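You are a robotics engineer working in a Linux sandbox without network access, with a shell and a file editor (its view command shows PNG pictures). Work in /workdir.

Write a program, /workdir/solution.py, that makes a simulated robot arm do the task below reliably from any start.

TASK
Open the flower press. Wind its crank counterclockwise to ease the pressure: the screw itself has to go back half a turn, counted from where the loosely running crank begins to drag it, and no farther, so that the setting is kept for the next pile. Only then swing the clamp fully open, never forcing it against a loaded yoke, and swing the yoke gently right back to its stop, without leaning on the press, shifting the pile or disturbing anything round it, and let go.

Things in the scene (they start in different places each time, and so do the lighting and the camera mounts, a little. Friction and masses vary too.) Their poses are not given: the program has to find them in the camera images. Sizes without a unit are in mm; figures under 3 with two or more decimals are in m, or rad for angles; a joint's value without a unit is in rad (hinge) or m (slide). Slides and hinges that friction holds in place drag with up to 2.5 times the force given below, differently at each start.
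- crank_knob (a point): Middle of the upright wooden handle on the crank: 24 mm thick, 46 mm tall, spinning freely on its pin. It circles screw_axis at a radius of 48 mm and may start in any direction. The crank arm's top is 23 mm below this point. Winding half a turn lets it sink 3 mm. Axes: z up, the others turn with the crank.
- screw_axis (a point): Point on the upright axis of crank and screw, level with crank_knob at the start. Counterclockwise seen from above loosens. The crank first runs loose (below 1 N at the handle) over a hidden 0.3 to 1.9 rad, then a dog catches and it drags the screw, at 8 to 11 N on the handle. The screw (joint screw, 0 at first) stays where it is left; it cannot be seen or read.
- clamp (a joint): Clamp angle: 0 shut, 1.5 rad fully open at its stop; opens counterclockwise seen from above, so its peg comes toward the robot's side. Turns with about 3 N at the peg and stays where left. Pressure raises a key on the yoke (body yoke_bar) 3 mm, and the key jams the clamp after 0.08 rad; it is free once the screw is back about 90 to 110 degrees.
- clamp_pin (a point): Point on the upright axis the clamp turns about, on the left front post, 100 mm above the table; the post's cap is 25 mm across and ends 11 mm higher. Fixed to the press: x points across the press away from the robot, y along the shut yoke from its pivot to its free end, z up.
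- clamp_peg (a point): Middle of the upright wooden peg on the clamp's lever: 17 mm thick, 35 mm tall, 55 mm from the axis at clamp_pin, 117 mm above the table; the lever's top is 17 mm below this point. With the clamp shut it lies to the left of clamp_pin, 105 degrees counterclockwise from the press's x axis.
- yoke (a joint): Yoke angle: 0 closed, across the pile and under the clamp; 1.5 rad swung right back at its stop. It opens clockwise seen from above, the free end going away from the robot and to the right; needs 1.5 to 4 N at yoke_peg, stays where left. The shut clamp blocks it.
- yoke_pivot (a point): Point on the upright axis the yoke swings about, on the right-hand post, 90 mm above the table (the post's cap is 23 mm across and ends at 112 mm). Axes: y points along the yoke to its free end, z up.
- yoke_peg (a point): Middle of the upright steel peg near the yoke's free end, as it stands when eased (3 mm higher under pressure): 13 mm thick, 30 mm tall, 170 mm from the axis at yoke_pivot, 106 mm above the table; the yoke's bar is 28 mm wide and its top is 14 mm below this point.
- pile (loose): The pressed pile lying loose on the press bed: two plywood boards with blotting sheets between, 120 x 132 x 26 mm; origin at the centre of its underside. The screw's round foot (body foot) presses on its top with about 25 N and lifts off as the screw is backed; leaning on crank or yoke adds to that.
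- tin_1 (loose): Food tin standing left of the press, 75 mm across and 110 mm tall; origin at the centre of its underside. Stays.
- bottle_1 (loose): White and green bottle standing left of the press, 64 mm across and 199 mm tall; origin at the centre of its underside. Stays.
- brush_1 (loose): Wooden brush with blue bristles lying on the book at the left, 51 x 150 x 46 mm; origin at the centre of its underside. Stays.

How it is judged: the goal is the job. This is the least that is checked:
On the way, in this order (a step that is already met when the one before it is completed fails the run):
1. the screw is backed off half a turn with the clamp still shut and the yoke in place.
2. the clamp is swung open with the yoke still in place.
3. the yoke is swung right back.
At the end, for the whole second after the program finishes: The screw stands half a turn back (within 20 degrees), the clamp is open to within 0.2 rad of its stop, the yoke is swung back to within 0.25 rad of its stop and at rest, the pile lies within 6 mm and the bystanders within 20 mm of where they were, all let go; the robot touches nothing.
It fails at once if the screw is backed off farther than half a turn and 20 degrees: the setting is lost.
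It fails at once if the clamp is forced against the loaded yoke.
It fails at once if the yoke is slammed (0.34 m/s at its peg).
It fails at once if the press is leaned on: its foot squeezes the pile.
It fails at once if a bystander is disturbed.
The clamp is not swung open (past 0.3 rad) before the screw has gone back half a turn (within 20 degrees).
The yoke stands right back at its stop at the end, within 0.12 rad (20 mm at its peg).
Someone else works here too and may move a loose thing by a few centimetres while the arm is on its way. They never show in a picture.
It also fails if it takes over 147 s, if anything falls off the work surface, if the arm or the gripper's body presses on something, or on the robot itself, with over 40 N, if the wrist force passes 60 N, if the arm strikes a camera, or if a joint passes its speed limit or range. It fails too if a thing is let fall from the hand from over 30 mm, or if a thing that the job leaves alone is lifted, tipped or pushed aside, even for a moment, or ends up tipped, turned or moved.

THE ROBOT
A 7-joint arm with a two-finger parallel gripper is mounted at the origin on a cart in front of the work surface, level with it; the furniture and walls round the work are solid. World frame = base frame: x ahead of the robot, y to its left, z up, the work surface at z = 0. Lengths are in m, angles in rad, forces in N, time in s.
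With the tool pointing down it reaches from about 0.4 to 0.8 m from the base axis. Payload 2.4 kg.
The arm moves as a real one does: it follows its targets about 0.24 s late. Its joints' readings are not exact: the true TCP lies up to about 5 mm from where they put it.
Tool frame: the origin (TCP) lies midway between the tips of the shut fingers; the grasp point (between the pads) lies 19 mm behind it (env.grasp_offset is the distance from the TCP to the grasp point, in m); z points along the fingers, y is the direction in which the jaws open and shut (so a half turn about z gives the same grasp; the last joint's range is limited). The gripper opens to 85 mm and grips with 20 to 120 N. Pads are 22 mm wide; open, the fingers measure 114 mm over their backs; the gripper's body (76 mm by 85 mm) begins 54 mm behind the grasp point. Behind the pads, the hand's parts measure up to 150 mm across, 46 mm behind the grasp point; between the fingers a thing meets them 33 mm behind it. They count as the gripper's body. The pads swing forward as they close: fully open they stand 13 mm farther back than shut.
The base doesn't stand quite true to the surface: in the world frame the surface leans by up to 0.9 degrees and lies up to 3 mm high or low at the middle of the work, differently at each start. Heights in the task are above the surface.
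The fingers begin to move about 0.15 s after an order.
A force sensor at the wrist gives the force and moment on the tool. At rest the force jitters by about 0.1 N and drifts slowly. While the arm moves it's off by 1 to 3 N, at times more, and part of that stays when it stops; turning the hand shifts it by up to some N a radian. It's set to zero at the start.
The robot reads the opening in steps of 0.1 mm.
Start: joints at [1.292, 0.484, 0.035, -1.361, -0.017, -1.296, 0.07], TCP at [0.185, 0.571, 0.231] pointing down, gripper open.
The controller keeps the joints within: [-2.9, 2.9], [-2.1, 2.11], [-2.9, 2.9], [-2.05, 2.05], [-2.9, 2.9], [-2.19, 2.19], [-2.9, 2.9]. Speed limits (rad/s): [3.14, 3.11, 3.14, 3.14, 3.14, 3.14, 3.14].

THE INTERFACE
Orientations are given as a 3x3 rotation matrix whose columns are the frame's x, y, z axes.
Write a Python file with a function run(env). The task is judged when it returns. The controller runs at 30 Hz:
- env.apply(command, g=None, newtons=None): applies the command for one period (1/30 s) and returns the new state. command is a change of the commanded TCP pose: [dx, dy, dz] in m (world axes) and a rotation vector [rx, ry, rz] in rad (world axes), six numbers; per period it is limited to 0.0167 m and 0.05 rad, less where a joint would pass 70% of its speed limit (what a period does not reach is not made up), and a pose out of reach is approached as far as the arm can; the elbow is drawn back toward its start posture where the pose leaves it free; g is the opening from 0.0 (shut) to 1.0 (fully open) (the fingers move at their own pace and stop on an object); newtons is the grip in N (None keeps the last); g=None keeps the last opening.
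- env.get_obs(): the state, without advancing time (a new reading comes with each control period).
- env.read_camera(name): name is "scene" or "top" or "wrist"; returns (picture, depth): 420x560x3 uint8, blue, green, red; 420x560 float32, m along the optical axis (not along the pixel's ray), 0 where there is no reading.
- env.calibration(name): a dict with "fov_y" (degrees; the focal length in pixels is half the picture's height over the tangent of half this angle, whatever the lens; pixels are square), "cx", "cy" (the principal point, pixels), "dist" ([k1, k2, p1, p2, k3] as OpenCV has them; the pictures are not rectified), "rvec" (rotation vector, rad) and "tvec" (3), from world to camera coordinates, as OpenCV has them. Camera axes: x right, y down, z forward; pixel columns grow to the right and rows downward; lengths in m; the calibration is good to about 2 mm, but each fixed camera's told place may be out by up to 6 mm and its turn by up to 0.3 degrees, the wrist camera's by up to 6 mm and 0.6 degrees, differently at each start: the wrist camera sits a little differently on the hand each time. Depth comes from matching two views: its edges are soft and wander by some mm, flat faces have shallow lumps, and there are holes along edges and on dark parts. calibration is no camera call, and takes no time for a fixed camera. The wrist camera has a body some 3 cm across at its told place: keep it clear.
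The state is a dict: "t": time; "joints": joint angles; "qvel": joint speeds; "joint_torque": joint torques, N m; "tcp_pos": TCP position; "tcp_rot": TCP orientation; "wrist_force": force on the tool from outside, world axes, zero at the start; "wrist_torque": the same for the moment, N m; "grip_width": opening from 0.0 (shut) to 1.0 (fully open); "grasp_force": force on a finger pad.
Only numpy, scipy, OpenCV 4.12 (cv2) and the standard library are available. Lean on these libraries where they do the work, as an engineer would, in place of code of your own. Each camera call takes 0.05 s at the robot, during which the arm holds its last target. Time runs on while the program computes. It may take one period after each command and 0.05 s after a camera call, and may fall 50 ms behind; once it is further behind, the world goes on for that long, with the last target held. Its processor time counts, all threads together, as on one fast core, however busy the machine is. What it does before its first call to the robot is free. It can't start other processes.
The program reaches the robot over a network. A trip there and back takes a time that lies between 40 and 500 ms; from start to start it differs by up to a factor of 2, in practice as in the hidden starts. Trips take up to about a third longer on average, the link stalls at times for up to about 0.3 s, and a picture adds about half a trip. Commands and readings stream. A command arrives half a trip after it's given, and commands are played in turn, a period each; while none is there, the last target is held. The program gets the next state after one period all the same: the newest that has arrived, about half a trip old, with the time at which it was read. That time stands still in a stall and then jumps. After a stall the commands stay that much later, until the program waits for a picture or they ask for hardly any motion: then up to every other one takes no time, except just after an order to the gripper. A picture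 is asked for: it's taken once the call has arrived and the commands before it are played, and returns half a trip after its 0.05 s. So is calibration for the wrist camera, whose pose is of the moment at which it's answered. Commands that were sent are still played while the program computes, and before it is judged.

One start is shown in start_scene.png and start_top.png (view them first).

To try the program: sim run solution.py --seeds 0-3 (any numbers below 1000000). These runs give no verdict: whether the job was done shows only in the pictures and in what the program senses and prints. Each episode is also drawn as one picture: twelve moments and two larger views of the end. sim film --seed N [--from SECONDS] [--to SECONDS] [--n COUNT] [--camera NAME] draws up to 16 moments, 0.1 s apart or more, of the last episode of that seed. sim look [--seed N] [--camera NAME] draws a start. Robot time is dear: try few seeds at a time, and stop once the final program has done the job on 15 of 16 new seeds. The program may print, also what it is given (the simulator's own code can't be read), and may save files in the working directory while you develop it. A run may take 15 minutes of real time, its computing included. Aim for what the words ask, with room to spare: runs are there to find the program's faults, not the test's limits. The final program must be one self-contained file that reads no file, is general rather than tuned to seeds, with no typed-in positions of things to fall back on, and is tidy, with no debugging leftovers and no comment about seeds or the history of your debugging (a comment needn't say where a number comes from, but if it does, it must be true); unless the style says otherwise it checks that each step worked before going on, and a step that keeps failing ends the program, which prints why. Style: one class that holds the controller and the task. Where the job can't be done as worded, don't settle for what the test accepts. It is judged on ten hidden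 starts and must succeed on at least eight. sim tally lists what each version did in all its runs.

View /workdir/start_scene.png

View /workdir/start_top.png

```bash
cd /workdir; ls -la; sim --help; sim run --help; sim look --help; sim film --help; nproc; python3 -V
```

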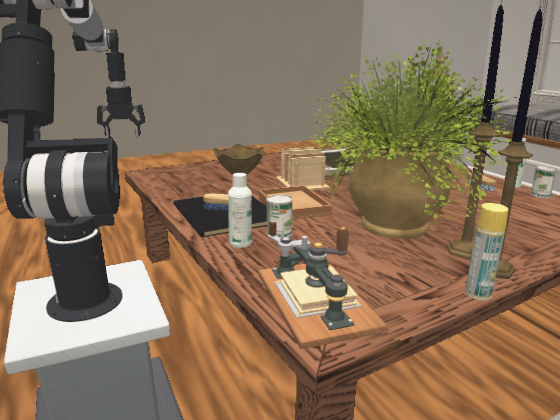

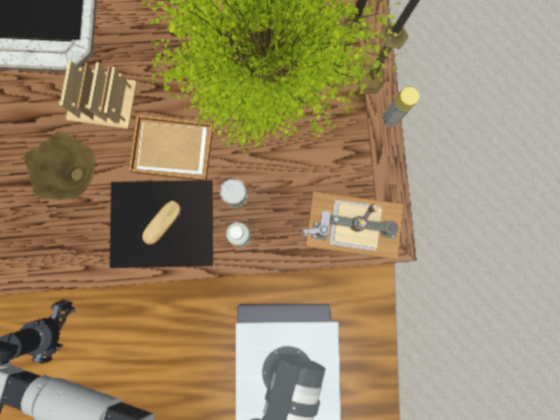

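```text
total 676
drwxr-xr-x  3 agent agent   4096 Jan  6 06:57 .
drwxr-xr-x 23 root  root    4096 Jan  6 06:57 ..
drwxr-xr-x  2 agent agent   4096 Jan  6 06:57 pics
-rw-r--r--  1 agent agent 370429 Jan  1  1970 start_scene.png
-rw-r--r--  1 agent agent 306441 Jan  1  1970 start_top.png
usage: sim [-h] {run,look,film,tally} ...

positional arguments:
  {run,look,film,tally}

options:
  -h, --help            show this help message and exit
usage: sim run [-h] [--seeds SEEDS] [--film] program

positional arguments:
  program

options:
  -h, --help     show this help message and exit
  --seeds SEEDS
  --film
usage: sim look [-h] [--seed SEED] [--camera CAMERA]

options:
  -h, --help       show this help message and exit
  --seed SEED
  --camera CAMERA
usage: sim film [-h] [--seed SEED] [--from START] [--to STOP] [--n N]
                [--camera CAMERA]

options:
  -h, --help       show this help message and exit
  --seed SEED
  --from START
  --to STOP
  --n N
  --camera CAMERA
4
Python 3.13.15
```

```bash
cd /workdir; mkdir -p d; cat > p0.py <<'E'
import numpy as np, pickle, time
def run(env):
    o=env.get_obs(); print(o, env.grasp_offset, [a for a in dir(env) if a[0]!='_'])
    D={'obs':o}
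    for n in ['scene','top','wrist']:
        c=env.calibration(n); D[n]=(env.read_camera(n),c); print(n,c, env.get_obs()['t'])
    import os
    k=len([f for f in os.listdir('d') if f.startswith('s0')])
    pickle.dump(D,open('d/s0_%d.pkl'%int(time.time()*1000),'wb'))
E
sim run p0.py --seeds 0-3; ls d pics
```

```text
seed 0: ran (3.25 s)
  peaks (forces smoothed over 0.04 s; joint_speed as a share of its limit): {'wrist_N': 0.02, 'joint_speed': 0.0}
  printed:
    {'t': 0.0, 'joints': array([ 1.29169665,  0.48451643,  0.03538241, -1.36105416, -0.0170118 ,
           -1.2965162 ,  0.07011289]), 'qvel': array([-0.00212817, -0.00113014, -0.00154677,  0.00017158,  0.00100182,
            0.00344487,  0.00043585]), 'joint_torque': array([-8.19120671e-02, -3.94419372e+01, -1.54832654e+00,  1.66233713e+01,
           -6.12826974e-01, -4.08443228e-03,  3.06581149e-02]), 'tcp_pos': array([0.18453978, 0.57086212, 0.23122237]), 'tcp_rot': array([[ 3.07608934e-01,  9.51512860e-01, -1.47430962e-04],
           [ 9.51512849e-01, -3.07608956e-01, -1.67321222e-04],
           [-2.04559379e-04, -8.88129518e-05, -9.99999975e-01]]), 'wrist_force': array([0., 0., 0.]), 'wrist_torque': array([-0.00202214, -0.001308  , -0.00304162]), 'grasp_force': 0.0, 'grip_width': 1.0004683840749415} 0.0187 ['MotionError', 'apply', 'calibration', 'get_obs', 'grasp_offset', 'read_camera']
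    scene {'fov_y': 51.526010620884534, 'cx': 275.0960959974193, 'cy': 213.39886633419042, 'dist': array([-0.08301371,  0.        ,  0.        ,  0.        ,  0.        ]), 'rvec': array([ 1.84943784, -0.44825233,  0.27423963]), 'tvec': array([-0.40345002,  0.19660008,  0.93871492])} 0.3667
    top {'fov_y': 50.015413137360184, 'cx': 277.5967859182039, 'cy': 211.96693102795973, 'dist': array([0.00620888, 0.        , 0.        , 0.        , 0.        ]), 'rvec': array([ 2.17152275, -2.16642122,  0.0970514 ]), 'tvec': array([0.05601807, 0.49939401, 1.38256703])} 0.925
    wrist {'fov_y': 53.87453552913676, 'cx': 279.1034063062913, 'cy': 201.62587297306266, 'dist': array([-0.00562012,  0.        ,  0.        ,  0.        ,  0.        ]), 'rvec': array([-2.840647  ,  0.44828315,  0.05988858]), 'tvec': array([0.01774374, 0.54451317, 0.53741473])} 1.7583
seed 1: ran (3.48 s)
  peaks (forces smoothed over 0.04 s; joint_speed as a share of its limit): {'wrist_N': 0.02, 'joint_speed': 0.0}
  printed:
    {'t': 0.0, 'joints': array([ 1.29173204,  0.48452308,  0.03537545, -1.36187296, -0.01700623,
           -1.29650221,  0.07009648]), 'qvel': array([-0.00173144, -0.00029337,  0.00202218,  0.0016159 ,  0.00134786,
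            0.00095546,  0.00081449]), 'joint_torque': array([-4.73467810e-01, -3.89870454e+01, -1.63932192e+00,  1.43457508e+01,
           -6.04975543e-01,  3.32391048e-02,  3.01684453e-02]), 'tcp_pos': array([0.18443218, 0.5705362 , 0.23089806]), 'tcp_rot': array([[ 3.07553978e-01,  9.51530572e-01, -3.48742067e-04],
           [ 9.51530095e-01, -3.07554173e-01, -9.53442083e-04],
           [-1.01448637e-03, -3.86036671e-05, -9.99999485e-01]]), 'wrist_force': array([0., 0., 0.]), 'wrist_torque': array([ 0.0030015 , -0.0068673 ,  0.00203176]), 'grasp_force': 0.0, 'grip_width': 1.0004683840749415} 0.0187 ['MotionError', 'apply', 'calibration', 'get_obs', 'grasp_offset', 'read_camera']
    scene {'fov_y': 51.526010620884534, 'cx': 275.0960959974193, 'cy': 213.39886633419042, 'dist': array([-0.08301371,  0.        ,  0.        ,  0.        ,  0.        ]), 'rvec': array([ 1.87106337, -0.44261868,  0.29388976]), 'tvec': array([-0.42674246,  0.19577008,  0.91389183])} 0.3917
    top {'fov_y': 50.015413137360184, 'cx': 277.5967859182039, 'cy': 211.96693102795973, 'dist': array([0.00620888, 0.        , 0.        , 0.        , 0.        ]), 'rvec': array([ 2.17362171, -2.21534838,  0.07270404]), 'tvec': array([0.04840166, 0.46387795, 1.39359172])} 1.0
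    wrist {'fov_y': 53.87453552913676, 'cx': 279.1034063062913, 'cy': 201.62587297306266, 'dist': array([-0.00562012,  0.        ,  0.        ,  0.        ,  0.        ]), 'rvec': array([-2.83979527,  0.44809392,  0.05998727]), 'tvec': array([0.01770674, 0.54391483, 0.53744325])} 2.0083
seed 2: ran (4.03 s)
  peaks (forces smoothed over 0.04 s; joint_speed as a share of its limit): {'wrist_N': 0.02, 'joint_speed': 0.0}
  printed:
    {'t': 0.0, 'joints': array([ 1.29170978,  0.48452307,  0.03537504, -1.36186195, -0.01701924,
           -1.29648604,  0.07010201]), 'qvel': array([ 1.13713427e-03,  7.51194033e-04,  1.05280106e-03, -1.96437272e-03,
            1.13027419e-03,  2.04316096e-03, -9.63052001e-05]), 'joint_torque': array([ 1.24357829e-02, -3.95255689e+01, -1.55550563e+00,  1.42179869e+01,
           -5.98071933e-01, -9.38349098e-03, -5.30725873e-03]), 'tcp_pos': array([0.18445139, 0.57054065, 0.23090296]), 'tcp_rot': array([[ 3.07577603e-01,  9.51522942e-01, -3.29831531e-04],
           [ 9.51522488e-01, -3.07577779e-01, -9.30124210e-04],
           [-9.86483374e-04, -2.77567439e-05, -9.99999513e-01]]), 'wrist_force': array([0., 0., 0.]), 'wrist_torque': array([ 0.00075592,  0.00394368, -0.00214787]), 'grasp_force': 0.0, 'grip_width': 1.0004683840749415} 0.0187 ['MotionError', 'apply', 'calibration', 'get_obs', 'grasp_offset', 'read_camera']
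    scene {'fov_y': 51.526010620884534, 'cx': 275.0960959974193, 'cy': 213.39886633419042, 'dist': array([-0.08301371,  0.        ,  0.        ,  0.        ,  0.        ]), 'rvec': array([ 1.86581624, -0.42272661,  0.30573768]), 'tvec': array([-0.41357974,  0.17523394,  0.94072912])} 0.5
    top {'fov_y': 50.015413137360184, 'cx': 277.5967859182039, 'cy': 211.96693102795973, 'dist': array([0.00620888, 0.        , 0.        , 0.        , 0.        ]), 'rvec': array([ 2.13256487, -2.19772928,  0.08784555]), 'tvec': array([0.05960007, 0.48134417, 1.40474279])} 1.225
    wrist {'fov_y': 53.87453552913676, 'cx': 279.1034063062913, 'cy': 201.62587297306266, 'dist': array([-0.00562012,  0.        ,  0.        ,  0.        ,  0.        ]), 'rvec': array([-2.83980007,  0.44815081,  0.05998377]), 'tvec': array([0.01771005, 0.54392051, 0.53743902])} 2.5
seed 3: ran (3.28 s)
  peaks (forces smoothed over 0.04 s; joint_speed as a share of its limit): {'wrist_N': 0.02, 'joint_speed': 0.0}
  printed:
    {'t': 0.0, 'joints': array([ 1.29167064,  0.48553273,  0.03535713, -1.36186038, -0.01700316,
           -1.29649804,  0.07010462]), 'qvel': array([ 8.24666244e-05,  9.31846764e-04, -5.17707107e-04, -1.18352342e-03,
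            4.40346683e-04, -1.72384391e-03, -2.24005693e-04]), 'joint_torque': array([ 5.00948583e-01, -3.53092554e+01, -1.32319654e+00,  1.41896307e+01,
           -5.71577915e-01,  1.41273437e-02,  3.71115989e-02]), 'tcp_pos': array([0.18446692, 0.57049133, 0.23029863]), 'tcp_rot': array([[ 3.07636159e-01,  9.51503869e-01, -6.17566245e-04],
           [ 9.51501953e-01, -3.07636779e-01, -1.90937852e-03],
           [-2.00676714e-03, -2.21613653e-07, -9.99997986e-01]]), 'wrist_force': array([0., 0., 0.]), 'wrist_torque': array([-0.00199763, -0.00277707, -0.00424662]), 'grasp_force': 0.0, 'grip_width': 1.0004683840749415} 0.0187 ['MotionError', 'apply', 'calibration', 'get_obs', 'grasp_offset', 'read_camera']
    scene {'fov_y': 51.526010620884534, 'cx': 275.0960959974193, 'cy': 213.39886633419042, 'dist': array([-0.08301371,  0.        ,  0.        ,  0.        ,  0.        ]), 'rvec': array([ 1.86965667, -0.37938335,  0.32470509]), 'tvec': array([-0.40935459,  0.17319769,  0.93007348])} 0.3667
    top {'fov_y': 50.015413137360184, 'cx': 277.5967859182039, 'cy': 211.96693102795973, 'dist': array([0.00620888, 0.        , 0.        , 0.        , 0.        ]), 'rvec': array([ 2.15566312, -2.18339502,  0.09424699]), 'tvec': array([0.05049162, 0.47693296, 1.39766558])} 0.95
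    wrist {'fov_y': 53.87453552913676, 'cx': 279.1034063062913, 'cy': 201.62587297306266, 'dist': array([-0.00562012,  0.        ,  0.        ,  0.        ,  0.        ]), 'rvec': array([-2.83877877,  0.44805316,  0.06014267]), 'tvec': array([0.01769242, 0.54365807, 0.53736533])} 1.8
4 run
d:
s0_1799218722513.pkl
s0_1799218722640.pkl
s0_1799218723077.pkl
s0_1799218723670.pkl

pics:
```

```bash
cd /workdir; cat > lib.py <<'E'
import numpy as np, cv2, pickle, glob
from scipy.spatial.transform import Rotation as Rot
def cloud(img,dep,c):
    f=210/np.tan(np.radians(c['fov_y'])/2)
    K=np.array([[f,0,c['cx']],[0,f,c['cy']],[0,0,1]])
    u,v=np.meshgrid(np.arange(560.),np.arange(420.))
    n=cv2.undistortPoints(np.stack([u,v],-1).reshape(-1,1,2),K,c['dist']).reshape(420,560,2)
    P=np.dstack([n*dep[...,None],dep])
    R=cv2.Rodrigues(c['rvec'])[0]
    return (P-c['tvec'])@R
def hmap(P,img,ok,x0,x1,y0,y1,res,zmax=.25,s=1):
    H=int((x1-x0)/res);W=int((y1-y0)/res)
    p=P[ok];col=img[ok];o=np.argsort(p[:,2]);p=p[o];col=col[o]
    r=((x1-p[:,0])/res).astype(int);c=((y1-p[:,1])/res).astype(int)
    m=(r>=0)&(r<H)&(c>=0)&(c<W)
    Z=np.zeros((H,W,3),np.uint8);C=Z.copy()
    cm=cv2.applyColorMap(np.clip(p[:,2]/zmax*255,0,255).astype(np.uint8)[:,None],cv2.COLORMAP_TURBO)[:,0]
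    Z[r[m],c[m]]=cm[m];C[r[m],c[m]]=col[m]
    return cv2.resize(np.hstack([C,Z]),None,fx=s,fy=s,interpolation=cv2.INTER_NEAREST)
E
cat > v.py <<'E'
from lib import *
out=[];o2=[]
for f in sorted(glob.glob('d/s0*')):
    D=pickle.load(open(f,'rb'))
    (img,dep),c=D['top'];P=cloud(img,dep,c)
    out.append(hmap(P,img,dep>0,.25,.95,-.5,.4,.0035,s=1.5))
    (im2,dep),c2=D['scene']
    o2.append(cv2.resize(im2[170:380,200:420],None,fx=3,fy=3,interpolation=cv2.INTER_CUBIC))
    for n in ['top','scene','wrist']:
        c=D[n][1];R=cv2.Rodrigues(c['rvec'])[0];print(n,-R.T@c['tvec'])
    o=D['obs'];print(o['tcp_rot'].T@(-R.T@c['tvec']-o['tcp_pos']));print(o['tcp_rot'].T@R.T)
cv2.imwrite('a.png',np.vstack([np.hstack(out[:2]),np.hstack(out[2:])]))
cv2.imwrite('b.png',np.vstack([np.hstack(o2[:2]),np.hstack(o2[2:])]))
cv2.imwrite('c.png',D['wrist'][0][0])
E
python3 v.py
```

View /workdir/a.png

View /workdir/b.png

View /workdir/c.png

```text
top [0.38130313 0.05001664 1.41835454]
scene [ 0.03928118 -0.90523889  0.48438916]
wrist [0.18840561 0.64038951 0.37337208]
[ 0.06754503 -0.01770833 -0.14254194]
[[-3.13760520e-04 -9.64234893e-01 -2.65049000e-01]
 [ 9.99999811e-01 -4.42618061e-04  4.26439329e-04]
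 [-5.28503156e-04 -2.65048816e-01  9.64234850e-01]]
top [0.34379059 0.03468745 1.43669354]
scene [ 0.01485876 -0.91471989  0.47504951]
wrist [0.18848436 0.64048091 0.37268816]
[ 0.06754539 -0.0177088  -0.14252537]
[[-3.02851039e-04 -9.64229256e-01 -2.65069520e-01]
 [ 9.99999809e-01 -4.34778805e-04  4.39037512e-04]
 [-5.38579423e-04 -2.65069337e-01  9.64229203e-01]]
top [0.36428797 0.04765044 1.42444645]
scene [ 0.01725399 -0.9279783   0.4702848 ]
wrist [0.18849242 0.64061883 0.37376751]
[ 0.06756111 -0.01770946 -0.14255739]
[[-3.00600658e-04 -9.64250939e-01 -2.64990633e-01]
 [ 9.99999816e-01 -4.29629157e-04  4.28957485e-04]
 [-5.27470360e-04 -2.64990455e-01  9.64250891e-01]]
top [0.34615083 0.02628326 1.44500362]
scene [ 0.01120345 -0.9292934   0.4722443 ]
wrist [0.18842446 0.6403833  0.37337559]
[ 0.06753833 -0.01770553 -0.14253883]
[[-3.26752205e-04 -9.64231117e-01 -2.65062722e-01]
 [ 9.99999810e-01 -4.53752528e-04  4.17901706e-04]
 [-5.23226709e-04 -2.65062536e-01  9.64231081e-01]]
```

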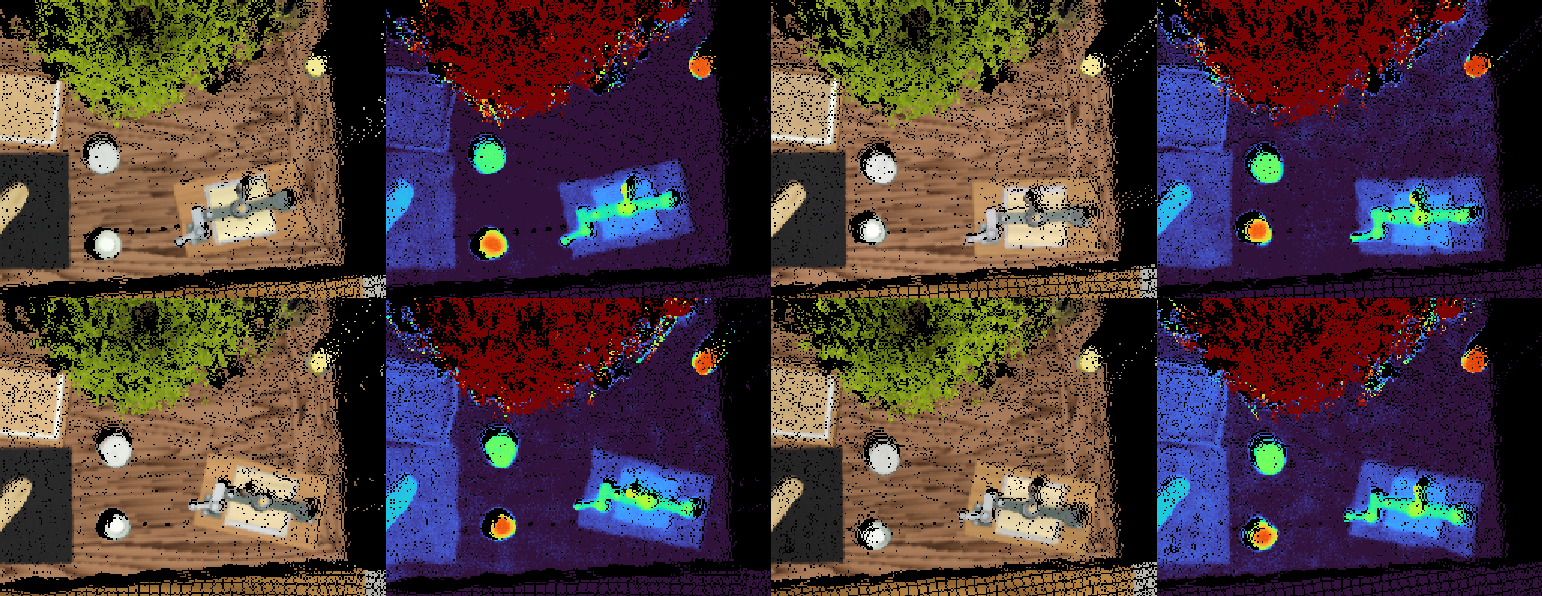

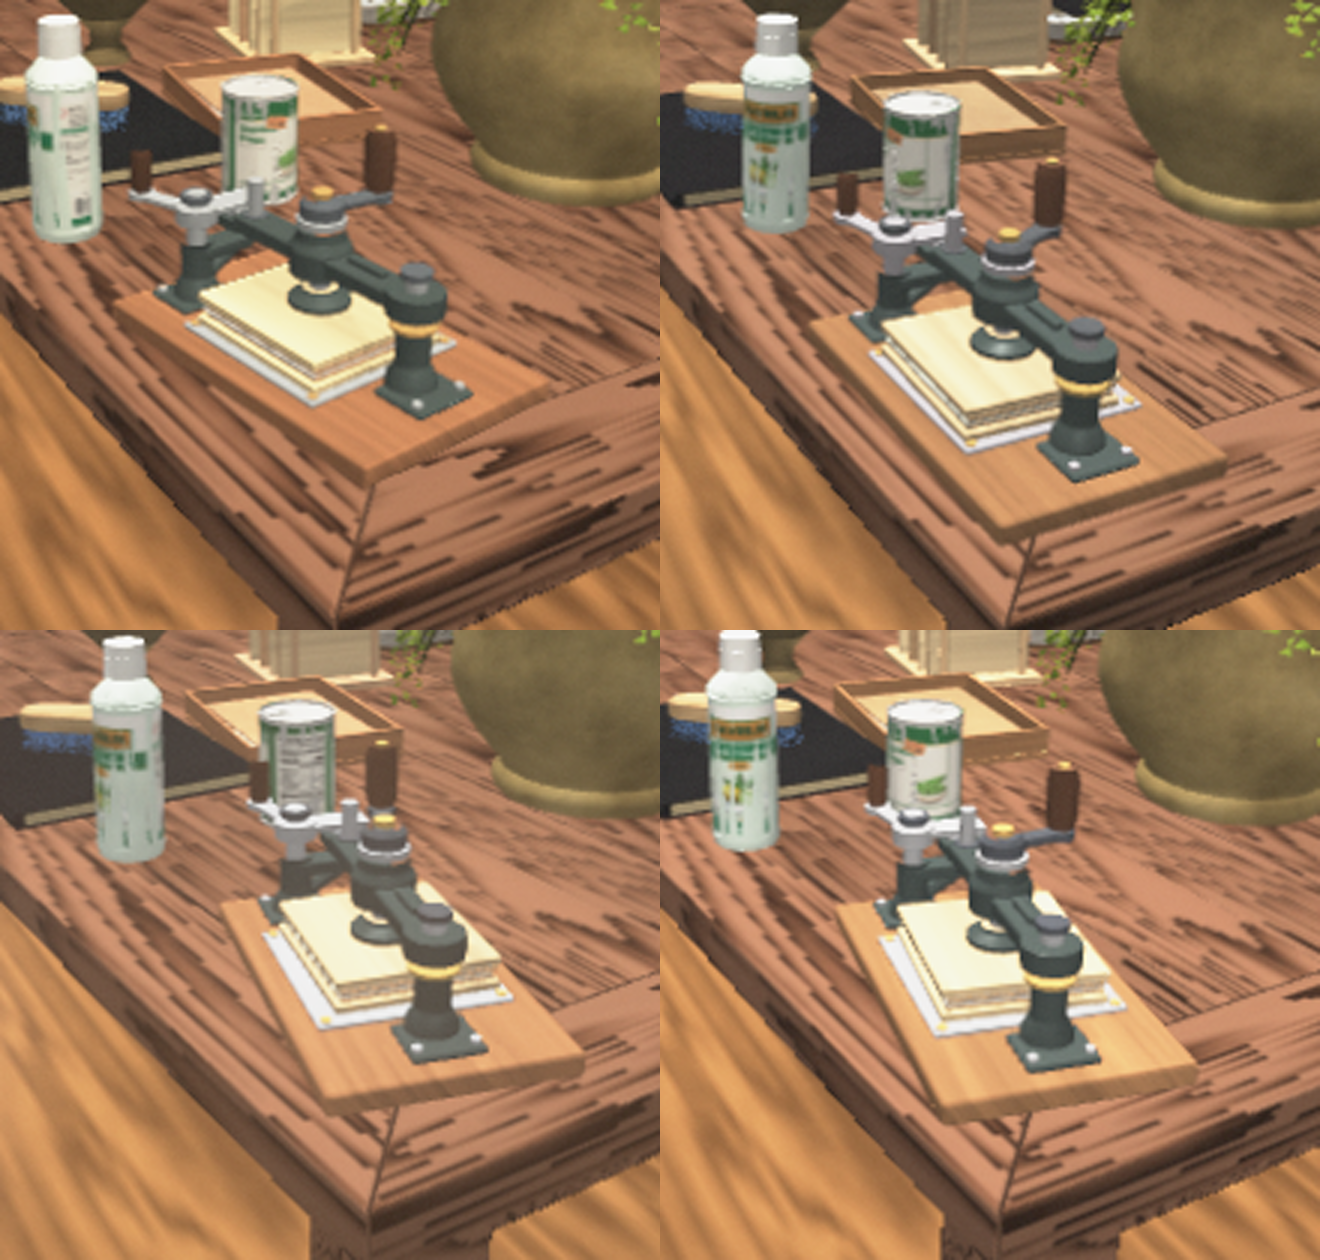

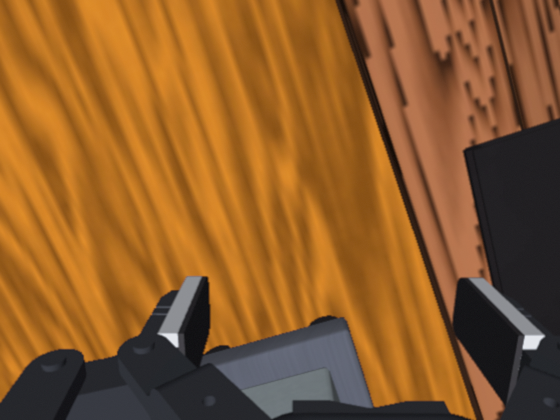

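```bash
cd /workdir; cat > p1.py <<'E'
import numpy as np, pickle, time, cv2
from scipy.spatial.transform import Rotation as Rot
from lib import cloud
def down(y): 
    c,s=np.cos(y),np.sin(y); return np.array([[c,s,0],[s,-c,0],[0,0,-1.]])
def run(env):
    o=env.get_obs(); S={'p':o['tcp_pos'].copy(),'yaw':np.arctan2(o['tcp_rot'][1,0],o['tcp_rot'][0,0])}; log=[]
    def step(p,y,g=None):
        o=env.apply(np.r_[p-S['p'],0,0,y-S['yaw']],g); S['p']=p;S['yaw']=y; log.append((p,y,o)); return o
    def go(p,y,T,g=None):
        p0,y0=S['p'],S['yaw'];n=int(T*30)
        for i in range(1,n+1):
            s=i/n;s=s*s*(3-2*s); step(p0+(np.array(p)-p0)*s,y0+(y-y0)*s,g)
    def wait(T,g=None):
        for i in range(int(T*30)): o=step(S['p'],S['yaw'],g)
        return o
    D={}
    for n in ['scene','top']: D[n]=(env.read_camera(n),env.calibration(n))
    (img,dep),c=D['top'];P=cloud(img,dep,c)
    m=(dep>0)&(P[...,0]>.3)&(P[...,0]<.62)&(P[...,1]<0)&(P[...,1]>-.4)&(P[...,2]>.035)&(P[...,2]<.06)
    c=P[m].mean(0);print(c)
    go([.25,.48,.32],1.1,1.2);go([.45,.15,.32],.3,2)
    D['w']=[]
    for yaw,z,off,g in [(0,.26,(0,0),1),(0,.21,(0,0),1),(np.pi/2,.24,(0,0),1),(-np.pi/2,.24,(0,0),1),(-np.pi/2,.24,(0,0),0),(-np.pi/2,.24,(0,0),.4)]:
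        go([c[0]-.01*np.cos(yaw)+off[0],c[1]+.01-.01*np.sin(yaw)+off[1],z],yaw,max(1,abs(yaw-S['yaw'])*1.2,np.linalg.norm(S['p'][:2]-c[:2])*7),g);o=wait(1)
        im=env.read_camera('wrist');cal=env.calibration('wrist');o=env.get_obs()
        D['w'].append((im,cal,o));print(o['t'],o['tcp_pos']-S['p'],o['joints'],o['wrist_force'])
    D['log']=log
    pickle.dump(D,open('d/s1_%d.pkl'%int(c[0]*1e5),'wb'))
E
sed -i 's/^from lib import cloud/exec(open("lib.py").read())/' p1.py
sim run p1.py --seeds 0-2; ls d pics; for s in 4 5 6 7 8 9 10 11 12 13 14 15; do sim look --seed $s --camera top; done; ls pics
```

```text
seed 0: ran (28.58 s)
  peaks (forces smoothed over 0.04 s; joint_speed as a share of its limit): {'wrist_N': 0.48, 'joint_speed': 0.37}
  printed:
    [ 0.47720164 -0.20209894  0.04714985]
    8.5333 [8.27148102e-05 5.04148990e-06 2.60258588e-05] [-0.14004333  0.3156989  -0.23274011 -1.55308849  0.07468892 -1.28165306
     -0.38237043] [ 0.5410681  -0.22511316 -0.04730221]
    11.4417 [7.79399040e-05 7.67874343e-07 3.19105459e-05] [-0.20984914  0.33411513 -0.14215441 -1.64944515  0.05057825 -1.16172862
     -0.36373923] [ 0.39560395 -0.48192964  0.00707965]
    15.2 [7.38851503e-05 1.24027773e-05 3.81749673e-05] [-0.36775449  0.29862381  0.04243275 -1.60521529 -0.01329488 -1.23797217
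     -1.89303611] [-0.36604672 -0.03972314 -0.07753686]
    20.8833 [6.43901870e-05 9.69206012e-07 1.89478165e-05] [-0.12781787  0.33926297 -0.21886871 -1.57235424  0.07659404 -1.23850689
      1.21184951] [ 0.04070826 -1.06528875  0.0815382 ]
    23.9 [ 6.97091699e-05 -1.16029424e-05  3.25018788e-05] [-0.19536338  0.31790025 -0.13001843 -1.59063817  0.04300285 -1.23591457
      1.23838922] [ 0.04776057 -0.90493221  0.00658789]
    27.125 [6.50751177e-05 1.08913593e-05 4.11674144e-05] [-0.22923693  0.30822871 -0.08632043 -1.59968843  0.02780745 -1.23496361
      1.25075064] [-0.09125767 -1.09306834 -0.03373911]
seed 1: ran (28.57 s)
  peaks (forces smoothed over 0.04 s; joint_speed as a share of its limit): {'wrist_N': 0.46, 'joint_speed': 0.38}
  printed:
    [ 0.45777645 -0.1547435   0.04579066]
    8.35 [0.00019033 0.00033255 0.00035651] [-0.01474632  0.24671143 -0.26854866 -1.64219836  0.06799432 -1.2619597
     -0.29552998] [-0.45075633  0.08162819  0.11715214]
    11.4083 [0.00018621 0.00033339 0.00035511] [-0.09251302  0.26778279 -0.17530987 -1.73895878  0.05073796 -1.13936597
     -0.28226789] [-0.19670671  0.03156085 -0.06970011]
    15.2417 [0.00017752 0.00032499 0.00036722] [-0.24706688  0.23262556 -0.00843157 -1.69241408  0.00196087 -1.21649938
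     -1.8260405 ] [ 0.11835849  0.26837002 -0.0785045 ]
    20.9667 [0.00018215 0.00033472 0.00035483] [-0.02806064  0.26645178 -0.22465549 -1.66556386  0.06266785 -1.21669472
      1.30468886] [-0.46293216  0.38842317 -0.02954661]
    23.95 [0.00017491 0.00031916 0.00036053] [-0.08984517  0.24867411 -0.14852808 -1.68063696  0.03895508 -1.21521879
      1.3240803 ] [-0.46186434  0.61150758  0.10228783]
    27.1083 [0.0001794  0.00033173 0.00035885] [-0.12078742  0.24046462 -0.11093266 -1.68812039  0.02824722 -1.21461443
      1.33309718] [-0.38826636  0.38954169  0.08814803]
seed 2: ran (31.21 s)
  peaks (forces smoothed over 0.04 s; joint_speed as a share of its limit): {'wrist_N': 0.48, 'joint_speed': 0.37}
  printed:
    [ 0.45704187 -0.19832657  0.04841926]
    9.1833 [0.00016417 0.00033162 0.0003553 ] [-0.11971146  0.27606969 -0.25540144 -1.60500325  0.07207071 -1.26988808
     -0.38656694] [-0.02478797 -0.10480713 -0.03983339]
    12.5417 [0.0001676  0.00033167 0.00035403] [-0.19468164  0.29573315 -0.16240751 -1.70170951  0.05161354 -1.14842158
     -0.37067328] [-0.10262649 -0.19015866  0.16562442]
    16.775 [0.00015825 0.00031323 0.00035841] [-0.3505683   0.26067645  0.01324963 -1.65561054 -0.00373387 -1.22525608
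     -1.90660847] [0.01089286 0.09133189 0.00809302]
    22.95 [0.00016713 0.00034214 0.00035271] [-0.1211913   0.29572653 -0.22368973 -1.62863587  0.06886281 -1.22502473
      1.21258795] [-0.12343504 -0.07436503  0.01584436]
    26.3167 [0.00016937 0.00033314 0.00036597] [-0.18579627  0.27636705 -0.14195632 -1.64505695  0.04114703 -1.22312878
      1.23497181] [-0.14208283 -0.16801686  0.14098049]
    29.6833 [0.00021159 0.0003222  0.000359  ] [-0.21821533  0.26751252 -0.10165842 -1.65321323  0.02864782 -1.22222536
      1.24538188] [-0.25674939 -0.1939825   0.06958061]
seed 0 drawn, picture: /workdir/pics/film_7_0.png
seed 1 drawn, picture: /workdir/pics/film_7_1.png
seed 2 drawn, picture: /workdir/pics/film_7_2.png
3 run
d:
s0_1799218722513.pkl
s0_1799218722640.pkl
s0_1799218723077.pkl
s0_1799218723670.pkl
s1_45704.pkl
s1_45777.pkl
s1_47720.pkl

pics:
film_7_0.png
film_7_1.png
film_7_2.png
picture: /workdir/pics/look_1.png
picture: /workdir/pics/look_2.png
picture: /workdir/pics/look_3.png
picture: /workdir/pics/look_4.png
picture: /workdir/pics/look_5.png
picture: /workdir/pics/look_6.png
picture: /workdir/pics/look_7.png
picture: /workdir/pics/look_8.png
picture: /workdir/pics/look_9.png
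picture: /workdir/pics/look_10.png
picture: /workdir/pics/look_11.png
picture: /workdir/pics/look_12.png
film_7_0.png
film_7_1.png
film_7_2.png
look_1.png
look_10.png
look_11.png
look_12.png
look_2.png
look_3.png
look_4.png
look_5.png
look_6.png
look_7.png
look_8.png
look_9.png
```

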